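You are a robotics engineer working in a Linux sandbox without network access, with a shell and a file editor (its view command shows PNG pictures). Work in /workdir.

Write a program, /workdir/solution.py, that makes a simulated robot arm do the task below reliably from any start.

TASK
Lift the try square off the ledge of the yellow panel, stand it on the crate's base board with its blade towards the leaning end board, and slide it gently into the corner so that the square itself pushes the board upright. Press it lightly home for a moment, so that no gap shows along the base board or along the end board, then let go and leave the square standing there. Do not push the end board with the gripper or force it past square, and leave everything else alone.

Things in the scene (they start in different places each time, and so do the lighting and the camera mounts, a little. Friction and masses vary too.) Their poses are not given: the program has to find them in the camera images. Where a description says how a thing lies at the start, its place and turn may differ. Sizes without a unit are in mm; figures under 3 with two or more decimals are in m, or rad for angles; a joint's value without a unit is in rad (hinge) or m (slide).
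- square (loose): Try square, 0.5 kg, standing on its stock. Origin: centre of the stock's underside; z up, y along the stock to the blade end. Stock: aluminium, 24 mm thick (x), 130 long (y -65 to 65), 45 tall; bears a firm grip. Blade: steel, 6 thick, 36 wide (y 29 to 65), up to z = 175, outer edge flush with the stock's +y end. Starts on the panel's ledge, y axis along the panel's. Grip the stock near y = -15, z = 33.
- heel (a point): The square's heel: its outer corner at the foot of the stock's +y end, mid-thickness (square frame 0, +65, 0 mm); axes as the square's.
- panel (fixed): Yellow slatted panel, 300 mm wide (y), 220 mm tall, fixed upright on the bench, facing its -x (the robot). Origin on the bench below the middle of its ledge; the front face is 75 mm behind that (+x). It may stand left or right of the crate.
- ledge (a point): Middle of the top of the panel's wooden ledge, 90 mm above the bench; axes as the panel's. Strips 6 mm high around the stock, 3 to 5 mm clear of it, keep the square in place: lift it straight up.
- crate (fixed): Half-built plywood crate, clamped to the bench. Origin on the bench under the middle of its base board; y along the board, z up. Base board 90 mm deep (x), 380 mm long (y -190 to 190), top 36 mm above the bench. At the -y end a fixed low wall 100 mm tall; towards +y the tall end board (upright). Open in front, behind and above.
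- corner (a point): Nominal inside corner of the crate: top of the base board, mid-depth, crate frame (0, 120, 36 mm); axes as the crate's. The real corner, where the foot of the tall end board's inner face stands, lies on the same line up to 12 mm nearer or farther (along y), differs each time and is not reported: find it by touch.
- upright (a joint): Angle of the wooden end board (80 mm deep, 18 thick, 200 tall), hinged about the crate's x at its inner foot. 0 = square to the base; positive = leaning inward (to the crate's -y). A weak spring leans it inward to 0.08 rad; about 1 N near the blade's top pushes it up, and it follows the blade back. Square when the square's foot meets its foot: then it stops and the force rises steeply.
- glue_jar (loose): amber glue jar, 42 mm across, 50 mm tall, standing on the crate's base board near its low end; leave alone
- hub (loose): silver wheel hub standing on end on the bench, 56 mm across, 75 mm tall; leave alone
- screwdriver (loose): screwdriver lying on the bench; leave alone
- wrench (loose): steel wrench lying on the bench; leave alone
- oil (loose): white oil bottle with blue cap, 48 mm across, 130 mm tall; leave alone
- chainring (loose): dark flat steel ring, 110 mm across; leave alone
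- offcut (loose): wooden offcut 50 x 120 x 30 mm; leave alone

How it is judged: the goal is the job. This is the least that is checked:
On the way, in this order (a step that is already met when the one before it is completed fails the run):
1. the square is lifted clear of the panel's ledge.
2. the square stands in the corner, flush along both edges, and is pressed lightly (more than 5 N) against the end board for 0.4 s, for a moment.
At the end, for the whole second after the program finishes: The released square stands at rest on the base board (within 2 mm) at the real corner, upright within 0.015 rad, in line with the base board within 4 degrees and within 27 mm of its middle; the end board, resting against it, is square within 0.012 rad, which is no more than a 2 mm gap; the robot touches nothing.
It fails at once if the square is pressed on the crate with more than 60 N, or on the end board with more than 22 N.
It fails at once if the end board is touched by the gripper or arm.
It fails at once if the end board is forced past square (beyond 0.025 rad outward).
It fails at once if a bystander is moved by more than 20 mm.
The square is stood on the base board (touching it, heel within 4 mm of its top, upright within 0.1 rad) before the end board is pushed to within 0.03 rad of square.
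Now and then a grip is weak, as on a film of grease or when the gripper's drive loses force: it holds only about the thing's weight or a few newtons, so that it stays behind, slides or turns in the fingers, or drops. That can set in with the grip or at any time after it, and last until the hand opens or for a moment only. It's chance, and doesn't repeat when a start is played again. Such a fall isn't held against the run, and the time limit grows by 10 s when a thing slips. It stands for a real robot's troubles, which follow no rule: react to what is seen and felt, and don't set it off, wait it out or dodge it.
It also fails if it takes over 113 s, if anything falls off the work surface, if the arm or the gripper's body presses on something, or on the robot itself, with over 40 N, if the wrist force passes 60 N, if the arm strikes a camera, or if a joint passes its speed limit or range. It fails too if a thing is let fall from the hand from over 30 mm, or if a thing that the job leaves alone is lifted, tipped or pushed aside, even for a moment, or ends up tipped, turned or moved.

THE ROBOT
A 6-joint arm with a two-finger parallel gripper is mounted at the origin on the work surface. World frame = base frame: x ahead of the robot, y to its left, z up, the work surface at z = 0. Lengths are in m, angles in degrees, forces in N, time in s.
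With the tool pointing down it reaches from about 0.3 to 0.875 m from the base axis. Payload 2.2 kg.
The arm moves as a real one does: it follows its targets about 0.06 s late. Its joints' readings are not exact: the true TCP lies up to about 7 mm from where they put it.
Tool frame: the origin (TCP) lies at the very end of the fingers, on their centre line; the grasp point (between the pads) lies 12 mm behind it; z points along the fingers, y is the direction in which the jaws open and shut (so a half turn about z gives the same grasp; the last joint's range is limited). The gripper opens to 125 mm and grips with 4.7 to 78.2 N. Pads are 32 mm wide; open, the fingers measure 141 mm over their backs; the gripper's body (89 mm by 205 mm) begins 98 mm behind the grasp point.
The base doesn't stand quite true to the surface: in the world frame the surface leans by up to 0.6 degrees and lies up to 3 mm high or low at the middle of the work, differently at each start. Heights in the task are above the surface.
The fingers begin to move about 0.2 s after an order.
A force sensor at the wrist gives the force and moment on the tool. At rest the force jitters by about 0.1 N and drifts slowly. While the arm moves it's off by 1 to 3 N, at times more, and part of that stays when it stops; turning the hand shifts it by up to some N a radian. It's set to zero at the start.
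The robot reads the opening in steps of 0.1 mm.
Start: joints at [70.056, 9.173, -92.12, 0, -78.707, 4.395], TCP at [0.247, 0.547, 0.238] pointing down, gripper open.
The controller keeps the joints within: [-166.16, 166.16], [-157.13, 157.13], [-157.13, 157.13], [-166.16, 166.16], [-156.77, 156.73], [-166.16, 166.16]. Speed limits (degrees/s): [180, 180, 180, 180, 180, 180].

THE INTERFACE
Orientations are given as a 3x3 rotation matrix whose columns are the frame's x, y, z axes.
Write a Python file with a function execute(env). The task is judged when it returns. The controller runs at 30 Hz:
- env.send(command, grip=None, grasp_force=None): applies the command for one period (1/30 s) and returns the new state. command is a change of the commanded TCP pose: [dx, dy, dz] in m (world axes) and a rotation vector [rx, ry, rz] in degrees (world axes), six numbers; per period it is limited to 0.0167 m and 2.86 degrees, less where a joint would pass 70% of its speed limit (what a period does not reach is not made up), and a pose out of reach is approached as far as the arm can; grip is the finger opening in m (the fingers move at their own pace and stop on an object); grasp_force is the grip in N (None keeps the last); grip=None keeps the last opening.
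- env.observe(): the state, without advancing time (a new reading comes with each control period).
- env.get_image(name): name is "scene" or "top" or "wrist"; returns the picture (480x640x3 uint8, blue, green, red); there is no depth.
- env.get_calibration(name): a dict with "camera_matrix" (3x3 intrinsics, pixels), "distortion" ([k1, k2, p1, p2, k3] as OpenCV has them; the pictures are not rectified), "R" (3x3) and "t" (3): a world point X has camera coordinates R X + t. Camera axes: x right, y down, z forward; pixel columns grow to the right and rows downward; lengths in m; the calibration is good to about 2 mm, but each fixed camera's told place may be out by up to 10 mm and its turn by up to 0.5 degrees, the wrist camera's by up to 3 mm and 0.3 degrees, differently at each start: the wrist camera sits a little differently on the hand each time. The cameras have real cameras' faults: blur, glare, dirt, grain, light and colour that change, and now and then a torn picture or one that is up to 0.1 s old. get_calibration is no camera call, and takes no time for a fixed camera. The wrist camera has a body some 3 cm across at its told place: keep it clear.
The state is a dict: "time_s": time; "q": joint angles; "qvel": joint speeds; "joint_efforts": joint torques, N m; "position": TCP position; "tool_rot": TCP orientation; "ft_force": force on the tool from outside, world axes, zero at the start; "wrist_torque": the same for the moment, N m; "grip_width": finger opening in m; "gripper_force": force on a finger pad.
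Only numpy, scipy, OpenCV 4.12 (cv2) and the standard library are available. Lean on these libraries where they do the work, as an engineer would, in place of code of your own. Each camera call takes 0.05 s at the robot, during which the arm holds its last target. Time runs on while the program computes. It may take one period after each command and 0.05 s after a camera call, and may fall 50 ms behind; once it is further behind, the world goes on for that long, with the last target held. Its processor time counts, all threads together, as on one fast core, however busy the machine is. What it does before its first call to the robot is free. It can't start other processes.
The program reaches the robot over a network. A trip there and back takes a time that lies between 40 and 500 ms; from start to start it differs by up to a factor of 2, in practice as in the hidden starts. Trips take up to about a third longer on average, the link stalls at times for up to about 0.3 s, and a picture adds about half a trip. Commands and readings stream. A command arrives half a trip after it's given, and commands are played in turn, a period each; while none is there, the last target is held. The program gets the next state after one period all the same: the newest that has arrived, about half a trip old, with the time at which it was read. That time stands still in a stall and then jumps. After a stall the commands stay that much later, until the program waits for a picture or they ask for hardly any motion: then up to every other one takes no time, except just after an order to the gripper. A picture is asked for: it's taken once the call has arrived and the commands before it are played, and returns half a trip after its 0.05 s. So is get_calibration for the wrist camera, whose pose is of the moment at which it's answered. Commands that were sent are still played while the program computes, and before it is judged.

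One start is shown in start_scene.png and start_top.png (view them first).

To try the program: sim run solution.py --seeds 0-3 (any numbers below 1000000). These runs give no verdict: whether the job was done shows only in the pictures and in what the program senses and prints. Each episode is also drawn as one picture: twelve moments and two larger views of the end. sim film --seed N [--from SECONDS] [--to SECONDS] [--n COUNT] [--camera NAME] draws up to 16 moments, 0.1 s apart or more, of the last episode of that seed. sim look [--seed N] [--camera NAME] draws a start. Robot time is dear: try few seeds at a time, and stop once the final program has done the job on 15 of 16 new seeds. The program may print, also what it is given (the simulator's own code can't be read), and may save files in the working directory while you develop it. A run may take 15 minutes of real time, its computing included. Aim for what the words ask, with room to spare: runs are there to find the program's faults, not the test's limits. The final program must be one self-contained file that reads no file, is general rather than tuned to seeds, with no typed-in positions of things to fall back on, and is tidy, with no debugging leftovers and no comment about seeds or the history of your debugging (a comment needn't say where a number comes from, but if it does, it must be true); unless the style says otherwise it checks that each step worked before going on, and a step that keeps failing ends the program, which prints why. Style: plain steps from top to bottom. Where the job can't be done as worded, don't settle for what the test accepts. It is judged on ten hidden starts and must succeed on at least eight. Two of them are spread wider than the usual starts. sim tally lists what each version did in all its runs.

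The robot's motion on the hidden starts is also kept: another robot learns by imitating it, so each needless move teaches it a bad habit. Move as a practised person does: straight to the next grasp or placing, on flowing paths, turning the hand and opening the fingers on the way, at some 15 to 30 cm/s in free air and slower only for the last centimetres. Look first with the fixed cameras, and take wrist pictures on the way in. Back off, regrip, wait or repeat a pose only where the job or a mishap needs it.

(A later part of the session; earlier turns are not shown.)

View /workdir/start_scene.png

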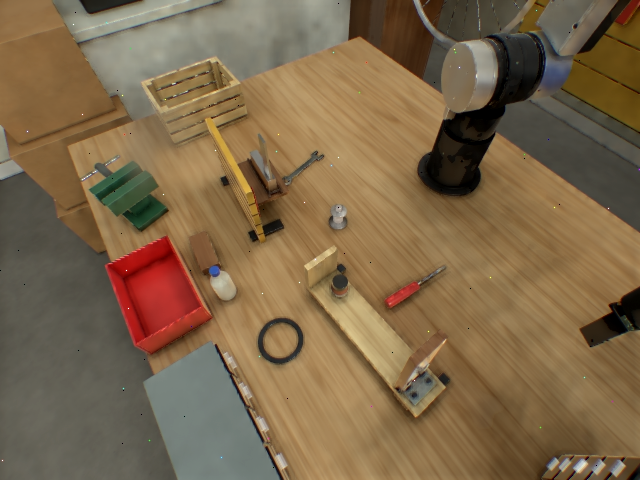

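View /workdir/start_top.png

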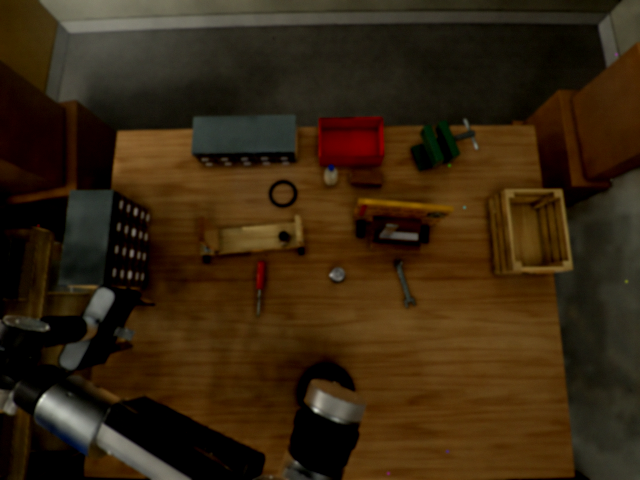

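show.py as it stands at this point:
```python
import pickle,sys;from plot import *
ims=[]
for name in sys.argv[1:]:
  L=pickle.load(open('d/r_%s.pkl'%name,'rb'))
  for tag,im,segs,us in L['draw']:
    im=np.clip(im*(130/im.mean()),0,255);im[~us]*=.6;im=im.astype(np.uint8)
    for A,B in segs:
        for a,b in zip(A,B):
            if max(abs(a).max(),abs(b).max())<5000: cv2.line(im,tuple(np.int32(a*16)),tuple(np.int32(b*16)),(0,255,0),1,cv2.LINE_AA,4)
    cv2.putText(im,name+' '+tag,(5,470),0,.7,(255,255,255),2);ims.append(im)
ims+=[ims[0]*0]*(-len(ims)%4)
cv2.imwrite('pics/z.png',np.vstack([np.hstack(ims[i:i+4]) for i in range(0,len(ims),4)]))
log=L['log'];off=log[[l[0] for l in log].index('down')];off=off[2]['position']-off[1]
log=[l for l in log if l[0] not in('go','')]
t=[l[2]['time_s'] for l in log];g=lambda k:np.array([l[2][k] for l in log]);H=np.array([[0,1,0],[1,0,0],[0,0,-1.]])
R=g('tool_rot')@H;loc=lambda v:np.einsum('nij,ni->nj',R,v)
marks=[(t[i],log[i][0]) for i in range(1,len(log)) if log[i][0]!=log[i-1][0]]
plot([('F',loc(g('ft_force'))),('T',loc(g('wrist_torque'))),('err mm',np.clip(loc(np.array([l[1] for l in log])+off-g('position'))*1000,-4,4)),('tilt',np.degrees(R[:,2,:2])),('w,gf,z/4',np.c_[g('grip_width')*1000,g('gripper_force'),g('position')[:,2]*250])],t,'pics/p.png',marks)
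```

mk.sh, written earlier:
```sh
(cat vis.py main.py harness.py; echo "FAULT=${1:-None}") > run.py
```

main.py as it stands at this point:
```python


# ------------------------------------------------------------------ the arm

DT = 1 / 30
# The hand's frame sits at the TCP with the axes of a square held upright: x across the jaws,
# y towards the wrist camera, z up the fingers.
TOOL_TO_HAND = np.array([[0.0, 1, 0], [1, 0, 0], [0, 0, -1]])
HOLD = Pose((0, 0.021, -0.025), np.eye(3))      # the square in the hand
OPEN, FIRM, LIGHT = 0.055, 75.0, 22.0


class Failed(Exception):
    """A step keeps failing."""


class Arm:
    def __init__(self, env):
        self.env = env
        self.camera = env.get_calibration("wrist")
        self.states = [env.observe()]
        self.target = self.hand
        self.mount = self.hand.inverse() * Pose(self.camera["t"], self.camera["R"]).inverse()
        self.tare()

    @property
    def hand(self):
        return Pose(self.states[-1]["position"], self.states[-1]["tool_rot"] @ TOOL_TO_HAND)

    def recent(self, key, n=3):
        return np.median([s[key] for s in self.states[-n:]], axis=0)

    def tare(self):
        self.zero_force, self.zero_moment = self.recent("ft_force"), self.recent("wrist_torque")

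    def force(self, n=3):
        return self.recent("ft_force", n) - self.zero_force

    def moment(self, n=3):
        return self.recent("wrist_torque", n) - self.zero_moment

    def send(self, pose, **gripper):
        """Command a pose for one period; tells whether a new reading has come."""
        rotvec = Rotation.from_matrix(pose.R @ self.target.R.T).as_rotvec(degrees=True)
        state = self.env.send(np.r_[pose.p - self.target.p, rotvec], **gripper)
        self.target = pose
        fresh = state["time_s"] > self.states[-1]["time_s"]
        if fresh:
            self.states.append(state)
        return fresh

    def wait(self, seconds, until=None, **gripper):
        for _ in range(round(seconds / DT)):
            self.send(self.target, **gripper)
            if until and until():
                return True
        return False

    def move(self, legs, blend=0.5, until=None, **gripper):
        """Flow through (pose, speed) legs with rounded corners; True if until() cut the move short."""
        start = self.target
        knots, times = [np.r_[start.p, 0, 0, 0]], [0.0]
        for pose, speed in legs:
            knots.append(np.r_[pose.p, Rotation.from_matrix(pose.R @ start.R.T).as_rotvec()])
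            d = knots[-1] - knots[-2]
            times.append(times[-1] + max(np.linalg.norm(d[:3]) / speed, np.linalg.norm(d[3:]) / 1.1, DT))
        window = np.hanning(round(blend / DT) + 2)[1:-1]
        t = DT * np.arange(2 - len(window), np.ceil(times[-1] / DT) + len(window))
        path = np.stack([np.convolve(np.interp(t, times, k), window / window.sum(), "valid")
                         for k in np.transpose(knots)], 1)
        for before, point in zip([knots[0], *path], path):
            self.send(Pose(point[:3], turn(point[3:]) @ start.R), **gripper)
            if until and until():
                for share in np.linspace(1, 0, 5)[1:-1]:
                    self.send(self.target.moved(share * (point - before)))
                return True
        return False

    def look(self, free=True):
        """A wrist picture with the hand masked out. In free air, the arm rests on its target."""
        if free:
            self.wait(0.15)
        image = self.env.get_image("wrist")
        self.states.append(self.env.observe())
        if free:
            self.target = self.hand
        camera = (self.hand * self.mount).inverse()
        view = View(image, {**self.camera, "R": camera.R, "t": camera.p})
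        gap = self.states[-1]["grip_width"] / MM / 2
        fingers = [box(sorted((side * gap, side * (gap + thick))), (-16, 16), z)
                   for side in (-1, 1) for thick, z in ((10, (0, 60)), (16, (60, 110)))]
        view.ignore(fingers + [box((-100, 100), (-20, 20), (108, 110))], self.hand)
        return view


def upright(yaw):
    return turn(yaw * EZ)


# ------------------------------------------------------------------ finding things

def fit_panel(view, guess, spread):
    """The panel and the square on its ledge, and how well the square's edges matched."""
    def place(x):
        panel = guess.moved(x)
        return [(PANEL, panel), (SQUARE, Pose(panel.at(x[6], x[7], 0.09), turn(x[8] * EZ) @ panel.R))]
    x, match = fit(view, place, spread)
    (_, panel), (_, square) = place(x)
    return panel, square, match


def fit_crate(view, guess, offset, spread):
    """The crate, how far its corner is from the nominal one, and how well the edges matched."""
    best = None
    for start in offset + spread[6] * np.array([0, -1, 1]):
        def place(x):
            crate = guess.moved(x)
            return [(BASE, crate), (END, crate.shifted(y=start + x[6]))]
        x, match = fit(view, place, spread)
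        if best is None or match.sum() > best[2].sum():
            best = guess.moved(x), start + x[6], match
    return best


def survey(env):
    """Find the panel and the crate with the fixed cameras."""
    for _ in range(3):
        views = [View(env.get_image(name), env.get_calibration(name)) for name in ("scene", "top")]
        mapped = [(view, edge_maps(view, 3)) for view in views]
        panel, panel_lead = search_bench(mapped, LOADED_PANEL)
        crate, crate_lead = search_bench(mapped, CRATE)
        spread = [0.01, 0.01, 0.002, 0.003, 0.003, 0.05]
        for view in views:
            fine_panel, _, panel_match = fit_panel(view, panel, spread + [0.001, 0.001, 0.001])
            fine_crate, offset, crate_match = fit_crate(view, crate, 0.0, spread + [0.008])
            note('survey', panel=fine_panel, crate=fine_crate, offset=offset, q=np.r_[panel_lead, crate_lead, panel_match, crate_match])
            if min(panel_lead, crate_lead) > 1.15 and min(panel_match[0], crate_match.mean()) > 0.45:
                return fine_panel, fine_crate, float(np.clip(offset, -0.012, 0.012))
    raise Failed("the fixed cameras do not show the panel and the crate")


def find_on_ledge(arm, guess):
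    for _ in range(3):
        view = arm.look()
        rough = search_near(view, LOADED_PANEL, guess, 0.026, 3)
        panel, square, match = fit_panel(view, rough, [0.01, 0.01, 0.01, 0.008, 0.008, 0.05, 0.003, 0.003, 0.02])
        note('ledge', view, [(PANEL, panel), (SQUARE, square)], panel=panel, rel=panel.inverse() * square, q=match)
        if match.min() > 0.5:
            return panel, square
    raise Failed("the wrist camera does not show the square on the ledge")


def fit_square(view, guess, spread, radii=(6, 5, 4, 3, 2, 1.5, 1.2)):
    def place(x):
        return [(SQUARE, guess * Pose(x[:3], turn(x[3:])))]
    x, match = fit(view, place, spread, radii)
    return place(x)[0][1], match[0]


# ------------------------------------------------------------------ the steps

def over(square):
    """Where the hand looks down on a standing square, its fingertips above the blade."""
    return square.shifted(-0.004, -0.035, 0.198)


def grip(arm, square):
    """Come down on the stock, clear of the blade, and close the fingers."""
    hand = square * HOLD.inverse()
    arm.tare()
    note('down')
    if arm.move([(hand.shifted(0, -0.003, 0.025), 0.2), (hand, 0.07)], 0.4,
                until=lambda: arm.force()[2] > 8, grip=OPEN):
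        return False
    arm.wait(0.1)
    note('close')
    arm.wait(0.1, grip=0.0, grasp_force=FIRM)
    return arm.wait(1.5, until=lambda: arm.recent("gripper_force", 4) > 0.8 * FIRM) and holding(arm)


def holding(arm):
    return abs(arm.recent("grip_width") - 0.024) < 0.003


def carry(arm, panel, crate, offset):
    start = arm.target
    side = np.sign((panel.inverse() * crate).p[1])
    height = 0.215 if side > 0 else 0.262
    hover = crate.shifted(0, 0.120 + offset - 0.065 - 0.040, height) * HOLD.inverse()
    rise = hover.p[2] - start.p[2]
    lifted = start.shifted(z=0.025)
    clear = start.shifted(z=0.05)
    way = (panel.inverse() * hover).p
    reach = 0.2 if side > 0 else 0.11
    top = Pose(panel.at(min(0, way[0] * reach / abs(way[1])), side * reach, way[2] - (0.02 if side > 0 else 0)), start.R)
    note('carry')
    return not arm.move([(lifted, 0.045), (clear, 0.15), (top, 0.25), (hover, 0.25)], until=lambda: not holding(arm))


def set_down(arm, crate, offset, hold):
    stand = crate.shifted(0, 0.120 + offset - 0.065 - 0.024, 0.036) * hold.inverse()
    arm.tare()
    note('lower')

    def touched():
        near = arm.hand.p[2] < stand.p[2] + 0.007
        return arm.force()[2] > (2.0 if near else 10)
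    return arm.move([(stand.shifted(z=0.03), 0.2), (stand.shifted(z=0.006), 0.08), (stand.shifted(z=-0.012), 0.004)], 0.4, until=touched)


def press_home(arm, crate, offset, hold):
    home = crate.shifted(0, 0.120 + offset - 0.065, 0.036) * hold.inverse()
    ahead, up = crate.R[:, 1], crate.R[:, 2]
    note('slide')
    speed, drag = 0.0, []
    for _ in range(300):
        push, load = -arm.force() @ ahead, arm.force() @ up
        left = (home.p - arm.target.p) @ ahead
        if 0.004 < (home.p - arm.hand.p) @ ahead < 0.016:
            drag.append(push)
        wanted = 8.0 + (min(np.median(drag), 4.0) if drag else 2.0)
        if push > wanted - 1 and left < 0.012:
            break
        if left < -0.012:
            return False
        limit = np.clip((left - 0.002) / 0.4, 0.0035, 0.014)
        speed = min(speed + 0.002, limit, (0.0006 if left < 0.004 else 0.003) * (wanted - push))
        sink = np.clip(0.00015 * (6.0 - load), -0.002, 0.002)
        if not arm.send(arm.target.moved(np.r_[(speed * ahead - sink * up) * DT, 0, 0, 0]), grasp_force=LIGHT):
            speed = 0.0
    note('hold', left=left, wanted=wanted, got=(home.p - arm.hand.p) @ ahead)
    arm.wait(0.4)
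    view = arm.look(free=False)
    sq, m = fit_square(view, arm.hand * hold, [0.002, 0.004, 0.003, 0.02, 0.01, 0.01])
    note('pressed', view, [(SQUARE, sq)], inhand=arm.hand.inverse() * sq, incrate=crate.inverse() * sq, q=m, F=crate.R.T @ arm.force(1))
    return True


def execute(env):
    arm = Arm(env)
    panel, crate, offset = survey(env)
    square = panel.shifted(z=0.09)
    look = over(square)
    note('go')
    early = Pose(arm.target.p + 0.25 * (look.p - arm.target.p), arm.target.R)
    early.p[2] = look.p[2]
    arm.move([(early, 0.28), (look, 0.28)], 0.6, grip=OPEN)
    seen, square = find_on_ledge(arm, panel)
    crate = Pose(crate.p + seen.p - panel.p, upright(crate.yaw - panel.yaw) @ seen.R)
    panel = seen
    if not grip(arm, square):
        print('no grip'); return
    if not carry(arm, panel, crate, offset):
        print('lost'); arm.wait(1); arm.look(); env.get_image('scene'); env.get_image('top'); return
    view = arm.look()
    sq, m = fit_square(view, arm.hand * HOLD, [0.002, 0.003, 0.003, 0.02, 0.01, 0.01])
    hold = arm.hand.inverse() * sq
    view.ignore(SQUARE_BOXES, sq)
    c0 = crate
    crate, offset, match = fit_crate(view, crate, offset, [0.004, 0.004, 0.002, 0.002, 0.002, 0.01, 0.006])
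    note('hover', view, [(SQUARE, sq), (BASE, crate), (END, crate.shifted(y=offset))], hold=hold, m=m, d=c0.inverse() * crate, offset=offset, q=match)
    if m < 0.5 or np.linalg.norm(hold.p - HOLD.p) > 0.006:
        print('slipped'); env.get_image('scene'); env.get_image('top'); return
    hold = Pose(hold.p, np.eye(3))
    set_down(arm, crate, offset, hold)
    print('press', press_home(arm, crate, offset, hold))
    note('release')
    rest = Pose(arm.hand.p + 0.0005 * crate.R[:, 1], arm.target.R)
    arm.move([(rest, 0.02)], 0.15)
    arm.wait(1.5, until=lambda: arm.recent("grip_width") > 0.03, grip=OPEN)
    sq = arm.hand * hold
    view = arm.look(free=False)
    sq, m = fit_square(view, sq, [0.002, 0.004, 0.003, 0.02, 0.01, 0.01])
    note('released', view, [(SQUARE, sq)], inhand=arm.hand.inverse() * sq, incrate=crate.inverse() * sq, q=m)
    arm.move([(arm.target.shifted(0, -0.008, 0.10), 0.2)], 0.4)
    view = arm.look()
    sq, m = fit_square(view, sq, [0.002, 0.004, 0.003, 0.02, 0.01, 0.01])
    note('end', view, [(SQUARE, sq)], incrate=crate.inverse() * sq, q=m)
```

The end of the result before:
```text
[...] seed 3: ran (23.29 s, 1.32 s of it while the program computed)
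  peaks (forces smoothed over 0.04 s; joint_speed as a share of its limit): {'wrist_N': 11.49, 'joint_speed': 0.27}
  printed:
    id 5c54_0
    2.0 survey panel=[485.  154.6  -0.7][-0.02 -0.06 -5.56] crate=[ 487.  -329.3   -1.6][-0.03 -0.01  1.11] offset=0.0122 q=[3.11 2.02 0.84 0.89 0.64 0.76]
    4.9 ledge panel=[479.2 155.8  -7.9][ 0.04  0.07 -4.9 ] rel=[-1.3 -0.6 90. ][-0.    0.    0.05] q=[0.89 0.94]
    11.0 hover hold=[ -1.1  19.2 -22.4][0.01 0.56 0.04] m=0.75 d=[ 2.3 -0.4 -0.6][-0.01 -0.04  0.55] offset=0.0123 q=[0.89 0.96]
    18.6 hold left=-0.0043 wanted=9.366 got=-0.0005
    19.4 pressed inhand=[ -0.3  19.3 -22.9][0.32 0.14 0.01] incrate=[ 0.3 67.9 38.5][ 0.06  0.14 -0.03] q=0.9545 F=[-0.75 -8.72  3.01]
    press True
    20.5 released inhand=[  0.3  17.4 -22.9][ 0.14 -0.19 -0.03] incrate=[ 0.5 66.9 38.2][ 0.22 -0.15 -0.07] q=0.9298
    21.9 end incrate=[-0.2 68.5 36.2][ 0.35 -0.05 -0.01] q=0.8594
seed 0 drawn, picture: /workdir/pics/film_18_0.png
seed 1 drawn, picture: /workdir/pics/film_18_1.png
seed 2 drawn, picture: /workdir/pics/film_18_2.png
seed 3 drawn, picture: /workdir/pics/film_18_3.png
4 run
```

```bash
cd /workdir; python3 show.py 633b_0 2900_0 5c54_0 ff85_0
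```

View /workdir/pics/z.png

View /workdir/pics/p.png

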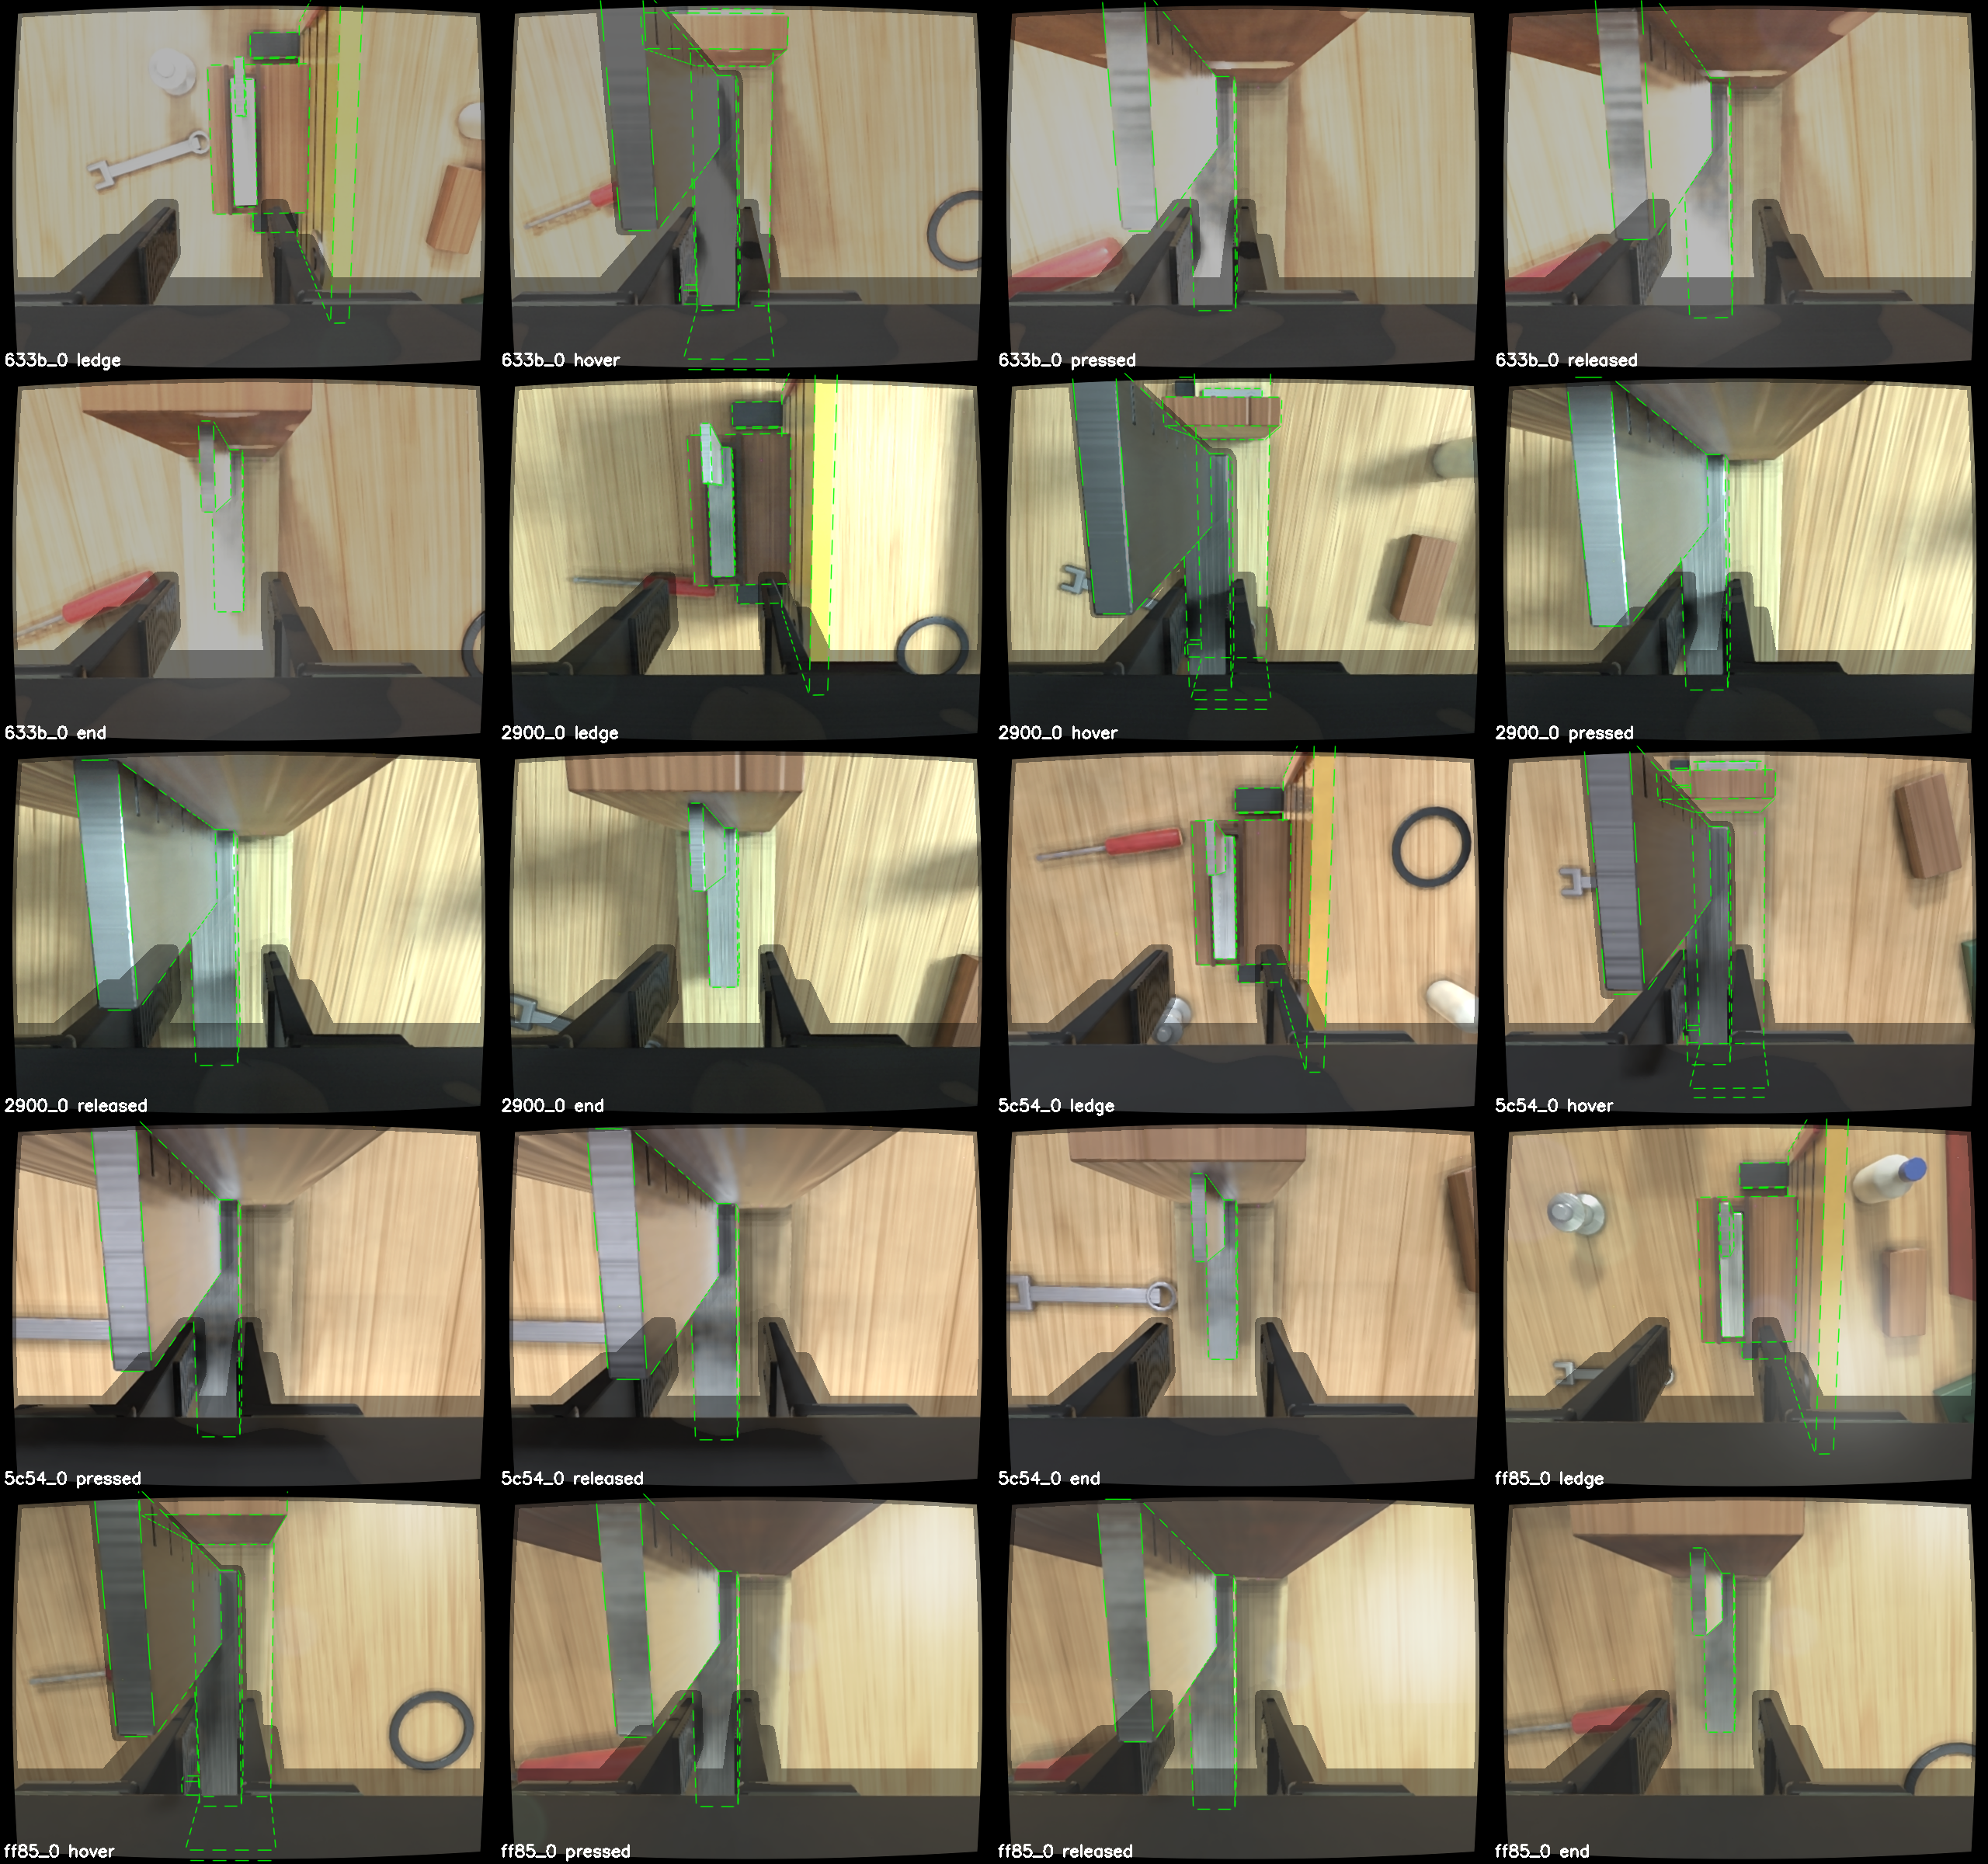

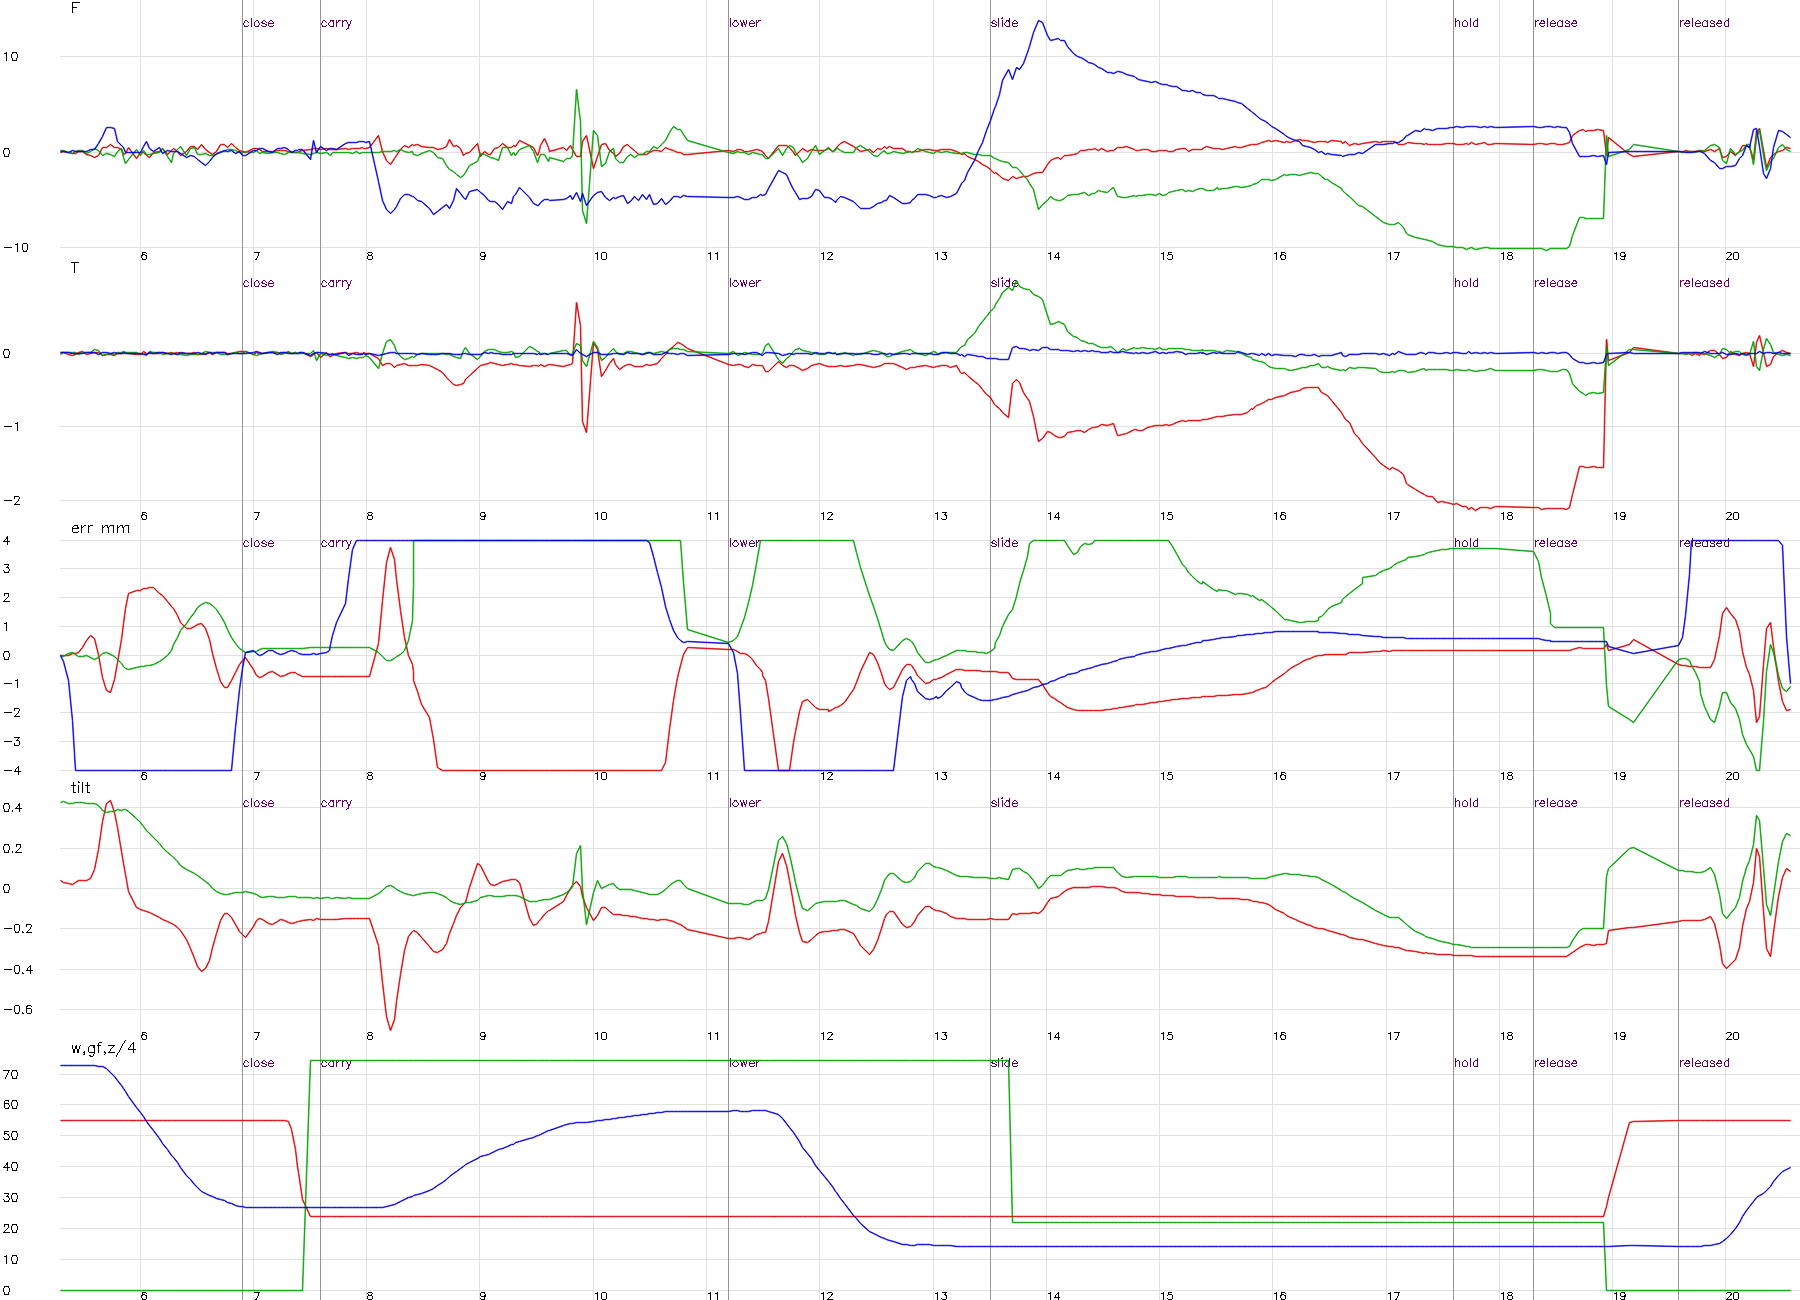

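```bash
cd /workdir; python3 - <<'E'
s=open('main.py').read()
s=s.replace('self.zero_force, self.zero_moment = self.recent("ft_force"), self.recent("wrist_torque")','self.zero_force, self.zero_moment = self.recent("ft_force", 1), self.recent("wrist_torque", 1)')
s=s.replace('''        if 0.004 < (home.p - arm.hand.p) @ ahead < 0.016:
            drag.append(push)
        wanted = 8.0 + (min(np.median(drag), 4.0) if drag else 2.0)
''','''        wanted = 8.5 + 0.4 * np.clip(load, 0, 12)
''').replace("speed, drag = 0.0, []","speed = 0.0")
s=s.replace('''    set_down(arm, crate, offset, hold)
''','''    set_down(arm, crate, offset, hold)
    arm.send(Pose((*arm.target.p[:2], arm.hand.p[2] + 0.0003), arm.target.R), grasp_force=LIGHT)
''')
s=s.replace("(stand.shifted(z=0.006), 0.08)","(stand.shifted(z=0.007), 0.08)").replace("stand.p[2] + 0.007","stand.p[2] + 0.009")
s=s.replace('''    sq = arm.hand * hold
    view = arm.look(free=False)
    sq, m = fit_square(view, sq, [0.002, 0.004, 0.003, 0.02, 0.01, 0.01])
    note('released', view, [(SQUARE, sq)], inhand=arm.hand.inverse() * sq, incrate=crate.inverse() * sq, q=m)
''','''    sq = arm.hand * hold
''')
open('main.py','w').write(s)
E
sh mk.sh; sim run run.py --seeds 4-15 | grep -v drawn
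```

```text
seed 4: ran (25.01 s, 0.52 s of it while the program computed)
  peaks (forces smoothed over 0.04 s; joint_speed as a share of its limit): {'wrist_N': 13.01, 'joint_speed': 0.3}
  printed:
    id 458c_0
    1.4 survey panel=[ 431.9 -161.1    0.2][ 0.01  0.09 -5.23] crate=[451.6 345.4   1.6][-0.05  0.04 -7.05] offset=0.0072 q=[3.35 1.99 0.8  0.6  0.76 0.5 ]
    5.3 ledge panel=[ 438.1 -149.1   -3.8][-0.1   0.56 -4.5 ] rel=[ 0.   2.5 90. ][ 0.    0.   -0.03] q=[0.83 1.  ]
    11.5 hover hold=[ -0.4  21.1 -24.7][-0.05  0.17  0.44] m=0.9804 d=[-0.5 -0.6 -0.3][-0.05 -0.    0.09] offset=0.0 q=[1.   0.83]
    20.5 hold left=-0.0048 wanted=12.5671 got=-0.0003
    21.3 pressed inhand=[ -0.1  20.7 -24.8][0.03 0.08 0.01] incrate=[ 1.1 54.7 33.4][-0.38  0.16 -0.16] q=0.9556 F=[  1.39 -12.01   9.7 ]
    press True
    23.6 end incrate=[ 0.8 55.9 32.7][0.11 0.15 0.16] q=0.9385
seed 5: ran (24.41 s, 0.57 s of it while the program computed)
  peaks (forces smoothed over 0.04 s; joint_speed as a share of its limit): {'wrist_N': 12.5, 'joint_speed': 0.25}
  printed:
    id 77e6_0
    1.8 survey panel=[539.  366.3   0.4][ 0.03  0.11 -7.47] crate=[ 492.2 -155.7   -0.2][-0.01  0.01 -3.41] offset=-0.0018 q=[2.95 1.8  0.66 0.89 0.59 0.8 ]
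    4.3 ledge panel=[533.2 375.9  -5. ][ 0.28  0.47 -7.03] rel=[ 0.8  0.6 90. ][-0.    0.    0.09] q=[0.83 0.91]
    10.9 hover hold=[  0.7  19.9 -24.7][ 0.12  0.07 -0.12] m=0.8667 d=[ 1.6  1.  -0.5][-0.08 -0.04  0.12] offset=0.0005 q=[0.91 0.74]
    19.7 hold left=-0.0045 wanted=11.4915 got=-0.0018
    20.6 pressed inhand=[  0.8  19.8 -24.6][0.48 0.01 0.03] incrate=[ 1.2 57.1 33.9][ 0.27 -0.12 -0.04] q=0.9545 F=[  0.79 -12.38   6.83]
    press True
    23.0 end incrate=[ 1.4 57.6 31.6][ 0.44 -0.01  0.26] q=1.0
seed 6: ran (25.78 s, 0.79 s of it while the program computed)
  peaks (forces smoothed over 0.04 s; joint_speed as a share of its limit): {'wrist_N': 12.69, 'joint_speed': 0.25}
  printed:
    id 9623_0
    2.1 survey panel=[ 621.4 -226.8    0.2][ 0.02  0.11 -2.71] crate=[588.3 244.7  -0.8][-0.05  0.05 -1.75] offset=-0.0098 q=[2.37 1.58 0.83 0.54 0.84 0.76]
    6.5 ledge panel=[ 611.8 -222.6   -2.9][ 0.24  0.71 -2.  ] rel=[-0.8 -2.4 90. ][ 0.01 -0.   -0.57] q=[0.77 0.93]
    12.8 hover hold=[  0.6  20.5 -24.5][-0.13  0.14  0.42] m=0.8667 d=[ 0.8  1.3 -0.1][ 0.01 -0.02  0.01] offset=-0.0128 q=[0.82 0.86]
    20.9 hold left=-0.0049 wanted=12.3954 got=-0.0001
    21.8 pressed inhand=[  0.6  20.2 -24.4][-0.04  0.16  0.04] incrate=[ 0.5 41.8 38.6][-0.45  0.23 -0.04] q=1.0 F=[ -0.31 -12.06   9.48]
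    press True
    24.3 end incrate=[-0.3 42.5 37.4][-0.01  0.23 -0.27] q=0.871
seed 7: ran (22.15 s, 0.62 s of it while the program computed)
  peaks (forces smoothed over 0.04 s; joint_speed as a share of its limit): {'wrist_N': 13.37, 'joint_speed': 0.32}
  printed:
    id 1474_0
    1.3 survey panel=[543.4 366.1   0.9][0.06 0.01 5.33] crate=[ 520.3 -125.4   -1. ][-0.03 -0.01 -5.08] offset=0.0029 q=[2.75 2.5  0.86 0.94 0.85 0.77]
    3.8 ledge panel=[545.7 363.2  -0.9][0.18 0.07 6.57] rel=[ 0.2 -0.8 90. ][-0.    0.    0.01] q=[0.83 1.  ]
    9.8 hover hold=[ -0.7  19.2 -24.7][-0.15  0.01 -0.06] m=0.913 d=[ 5.7  1.5 -0.7][-0.07 -0.01  0.12] offset=0.0062 q=[0.92 0.72]
    17.8 hold left=-0.004 wanted=12.9543 got=-0.0008
    18.6 pressed inhand=[ -1.   19.5 -24.2][0.5  0.08 0.12] incrate=[ 0.8 62.2 35.8][0.23 0.02 0.11] q=0.9545 F=[ -0.61 -12.84  11.08]
    press True
    20.7 end incrate=[ 0.7 62.3 34.1][-1.23  0.04  0.08] q=0.7846
seed 8: ran (25.77 s, 1.07 s of it while the program computed)
  peaks (forces smoothed over 0.04 s; joint_speed as a share of its limit): {'wrist_N': 14.16, 'joint_speed': 0.28}
  printed:
    id 3d1d_0
    2.2 survey panel=[ 519.2 -269.7   -0.3][ 0.    0.06 -2.37] crate=[485.7 264.7  -1.7][-0.17  0.01  4.79] offset=-0.0006 q=[2.53 2.43 0.82 0.68 0.75 0.83]
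    6.8 ledge panel=[ 511.9 -260.7   -5.2][ 0.05  0.28 -1.5 ] rel=[ 0.  -1.6 90. ][ 0.   -0.   -0.22] q=[0.85 0.98]
    13.4 hover hold=[ -1.   21.2 -24.2][0.02 0.05 0.09] m=0.902 d=[-0.6 -0.5  0.1][-0.02 -0.   -0.07] offset=-0.0018 q=[0.2  0.71]
    20.8 hold left=-0.0031 wanted=13.1639 got=0.0013
    21.7 pressed inhand=[ -1.   20.8 -24.2][ 0.07  0.06 -0.15] incrate=[ 0.7 51.5 37.5][-0.33  0.11 -0.12] q=0.9149 F=[  0.2  -13.13   9.9 ]
    press True
    24.2 end incrate=[ 0.7 51.9 35.4][-0.16  0.2   0.13] q=0.9219
seed 9: ran (21.45 s, 0.57 s of it while the program computed)
  peaks (forces smoothed over 0.04 s; joint_speed as a share of its limit): {'wrist_N': 10.16, 'joint_speed': 0.29}
  printed:
    id 0c1d_0
    1.3 survey panel=[585.2 180.4  -1.2][0.01 0.13 7.12] crate=[ 575.7 -261.7   -0.8][-0.01 -0.01  4.66] offset=0.0009 q=[3.14 1.76 0.83 1.   0.88 0.77]
    4.2 ledge panel=[586.1 180.   -7.6][0.05 0.69 8.13] rel=[-0.5 -0.1 90. ][ 0.01 -0.   -0.57] q=[0.85 1.  ]
    10.1 hover hold=[  0.9  19.1 -24. ][0.15 0.06 0.18] m=0.814 d=[ 2.5 -2.9 -0.3][0.08 0.01 0.11] offset=0.0057 q=[1.   0.78]
    17.2 hold left=-0.0015 wanted=10.6406 got=0.0016
    17.9 pressed inhand=[  1.1  18.4 -23.7][ 0.16 -0.03  0.14] incrate=[ 0.7 58.4 38.6][-0.07 -0.12  0.11] q=0.9535 F=[ -1.07 -10.06   5.49]
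    press True
    20.1 end incrate=[ 0.6 59.9 36.9][0.4  0.09 0.4 ] q=0.9355
seed 10: ran (23.98 s, 1.0 s of it while the program computed)
  peaks (forces smoothed over 0.04 s; joint_speed as a share of its limit): {'wrist_N': 11.67, 'joint_speed': 0.28}
  printed:
    id 6c43_0
    1.7 survey panel=[ 574.9 -354.7   -0.6][0.04 0.11 5.51] crate=[605.6 140.4  -0.5][-0.06  0.04 -6.4 ] offset=0.0018 q=[2.86 1.96 0.75 0.83 0.87 0.78]
    6.6 ledge panel=[ 572.1 -358.8   -9.4][0.33 0.76 6.75] rel=[ 0.7  1.4 90. ][-0.    0.    0.29] q=[0.75 0.95]
    12.8 hover hold=[ -1.9  21.8 -23.8][ 0.17  0.1  -0.41] m=0.8824 d=[-5.3 -1.1  0. ][-0.02  0.01 -0.04] offset=0.0053 q=[1.   0.71]
    19.6 hold left=-0.002 wanted=11.59 got=0.0016
    20.3 pressed inhand=[ -2.2  21.5 -23.7][-0.12  0.17 -0.01] incrate=[ 0.2 58.4 39.3][-0.42  0.22  0.  ] q=0.9412 F=[ -0.94 -10.92   7.47]
    press True
    22.5 end incrate=[-0.2 59.5 38. ][-0.01  0.25  0.03] q=0.9385
seed 11: ran (24.0 s, 1.05 s of it while the program computed)
  peaks (forces smoothed over 0.04 s; joint_speed as a share of its limit): {'wrist_N': 12.98, 'joint_speed': 0.38}
  printed:
    id 6f81_0
    1.8 survey panel=[ 506.8 -171.9   -0.5][ 0.03  0.09 -6.29] crate=[504.  287.1  -2.3][-0.14  0.01 -8.28] offset=-0.0022 q=[2.57 2.02 0.88 0.75 0.68 0.63]
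    5.9 ledge panel=[ 510.3 -167.1  -10.2][ 0.03 -0.07 -5.51] rel=[-0.4 -0.3 90. ][0.   0.   0.24] q=[0.8  0.98]
    11.8 hover hold=[  1.   21.4 -23.3][-0.14 -0.13  0.26] m=0.9216 d=[-2.2  0.5  0.2][-0.04 -0.    0.01] offset=-0.001 q=[0.7  0.64]
    19.6 hold left=-0.0029 wanted=12.6343 got=0.0014
    20.3 pressed inhand=[  1.   21.  -23.3][-0.   -0.14 -0.11] incrate=[ 0.8 52.1 37.4][-0.42 -0.07 -0.13] q=0.9778 F=[  0.86 -11.86   9.66]
    press True
    22.6 end incrate=[ 0.7 52.4 35.7][-0.22 -0.01  0.01] q=0.8906
seed 12: ran (21.28 s, 0.59 s of it while the program computed)
  peaks (forces smoothed over 0.04 s; joint_speed as a share of its limit): {'wrist_N': 11.64, 'joint_speed': 0.26}
  printed:
    id 318a_0
    1.5 survey panel=[540.5 373.8  -1. ][ 0.02 -0.08 -6.72] crate=[ 546.5 -166.6   -0.2][-0.08 -0.07 -5.69] offset=0.0102 q=[2.84 2.26 0.67 0.98 0.86 0.8 ]
    4.0 ledge panel=[533.4 376.6  -4.1][-0.23  0.25 -5.81] rel=[ 0.5 -2.3 90. ][ 0.    0.   -0.23] q=[0.86 0.93]
    10.3 hover hold=[ -0.   20.2 -24.8][-0.15  0.07 -0.13] m=0.8444 d=[ 4.2  0.1 -1. ][ 0.02 -0.03  0.12] offset=0.0141 q=[0.82 0.86]
    16.9 hold left=-0.0023 wanted=12.0827 got=0.001
    17.7 pressed inhand=[ -0.3  20.2 -24.3][0.3  0.1  0.07] incrate=[ 0.9 68.  39.6][0.03 0.02 0.06] q=0.9565 F=[ -0.62 -11.94   8.23]
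    press True
    19.9 end incrate=[ 0.1 68.5 37.5][0.14 0.06 0.25] q=0.9375
seed 13: ran (22.12 s, 0.71 s of it while the program computed)
  peaks (forces smoothed over 0.04 s; joint_speed as a share of its limit): {'wrist_N': 11.81, 'joint_speed': 0.25}
  printed:
    id 44ec_0
    1.5 survey panel=[507.  277.3  -0.9][ 0.04  0.12 -8.76] crate=[ 454.3 -205.3   -1.2][-0.03  0.   -4.51] offset=-0.0104 q=[2.96 2.03 0.86 0.74 0.73 0.85]
    4.0 ledge panel=[507.4 280.7  -4.3][ 0.12  0.57 -7.71] rel=[ 0.7 -1.4 90. ][ 0.   -0.   -0.33] q=[0.86 0.95]
    10.2 hover hold=[  1.3  19.  -23.9][ 0.11 -0.01 -0.14] m=0.8605 d=[ 5.   0.1 -0.1][-0.06 -0.    0.1 ] offset=-0.0103 q=[0.91 0.7 ]
    17.8 hold left=-0.0039 wanted=11.3736 got=-0.0008
    18.6 pressed inhand=[  1.6  18.8 -23.5][ 0.47 -0.02 -0.01] incrate=[ 1.3 45.2 37.3][ 0.19 -0.12 -0.01] q=0.9524 F=[  0.45 -12.03   6.5 ]
    press True
    20.7 end incrate=[ 0.8 46.2 34.6][ 0.48  0.1  -0.25] q=0.8548
seed 14: ran (22.43 s, 1.35 s of it while the program computed)
  peaks (forces smoothed over 0.04 s; joint_speed as a share of its limit): {'wrist_N': 16.81, 'joint_speed': 0.32}
  printed:
    id 5f30_0
    2.4 survey panel=[453.7 178.1  -1. ][ 0.02 -0.02  3.94] crate=[ 444.5 -296.8   -1.2][-0.05 -0.07  6.49] offset=0.003 q=[2.99 1.65 0.84 0.87 0.49 0.78]
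    5.3 ledge panel=[450.7 172.3  -6.2][-0.14  0.28  4.56] rel=[-0.1  1.5 90. ][-0.   -0.    0.24] q=[0.81 1.  ]
    11.7 hover hold=[  0.5  19.  -24.2][ 0.02 -0.51 -0.18] m=0.5333 d=[ 1.  -0.2 -0.4][-0.02 -0.05  0.01] offset=0.0027 q=[0.85 0.7 ]
    17.6 hold left=-0.0014 wanted=8.6241 got=0.0008
    18.4 pressed inhand=[  0.4  20.3 -25.4][-0.57  0.19 -0.09] incrate=[ 0.4 58.1 46.3][-0.74  0.09 -0.09] q=0.7917 F=[-1.42 -8.51  1.17]
    press True
    20.9 end incrate=[ 0.8 58.5 44.1][ 0.39  0.12 -0.2 ] q=0.7705
seed 15: ran (24.92 s, 1.05 s of it while the program computed)
  peaks (forces smoothed over 0.04 s; joint_speed as a share of its limit): {'wrist_N': 14.54, 'joint_speed': 0.29}
  printed:
    id 5be1_0
    2.0 survey panel=[ 472.3 -317.7   -1. ][ 0.04  0.03 -2.87] crate=[481.1 210.9  -2.8][-0.05  0.   -7.89] offset=-0.0103 q=[3.21 2.23 0.82 0.6  0.67 0.91]
    6.6 ledge panel=[ 471.7 -323.4   -9.5][ 0.33  0.26 -1.84] rel=[ 0.6  1.3 90. ][-0.    0.    0.15] q=[0.85 1.  ]
    13.0 hover hold=[ -2.8  22.1 -24.8][0.32 0.4  0.03] m=0.6471 d=[-5.9 -0.3  0.4][ 0.03 -0.02 -0.16] offset=-0.0171 q=[1.   0.76]
    press False
    23.5 end incrate=[-0.1 49.4 40.4][-0.23  0.28  0.06] q=0.9697
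12 run
```

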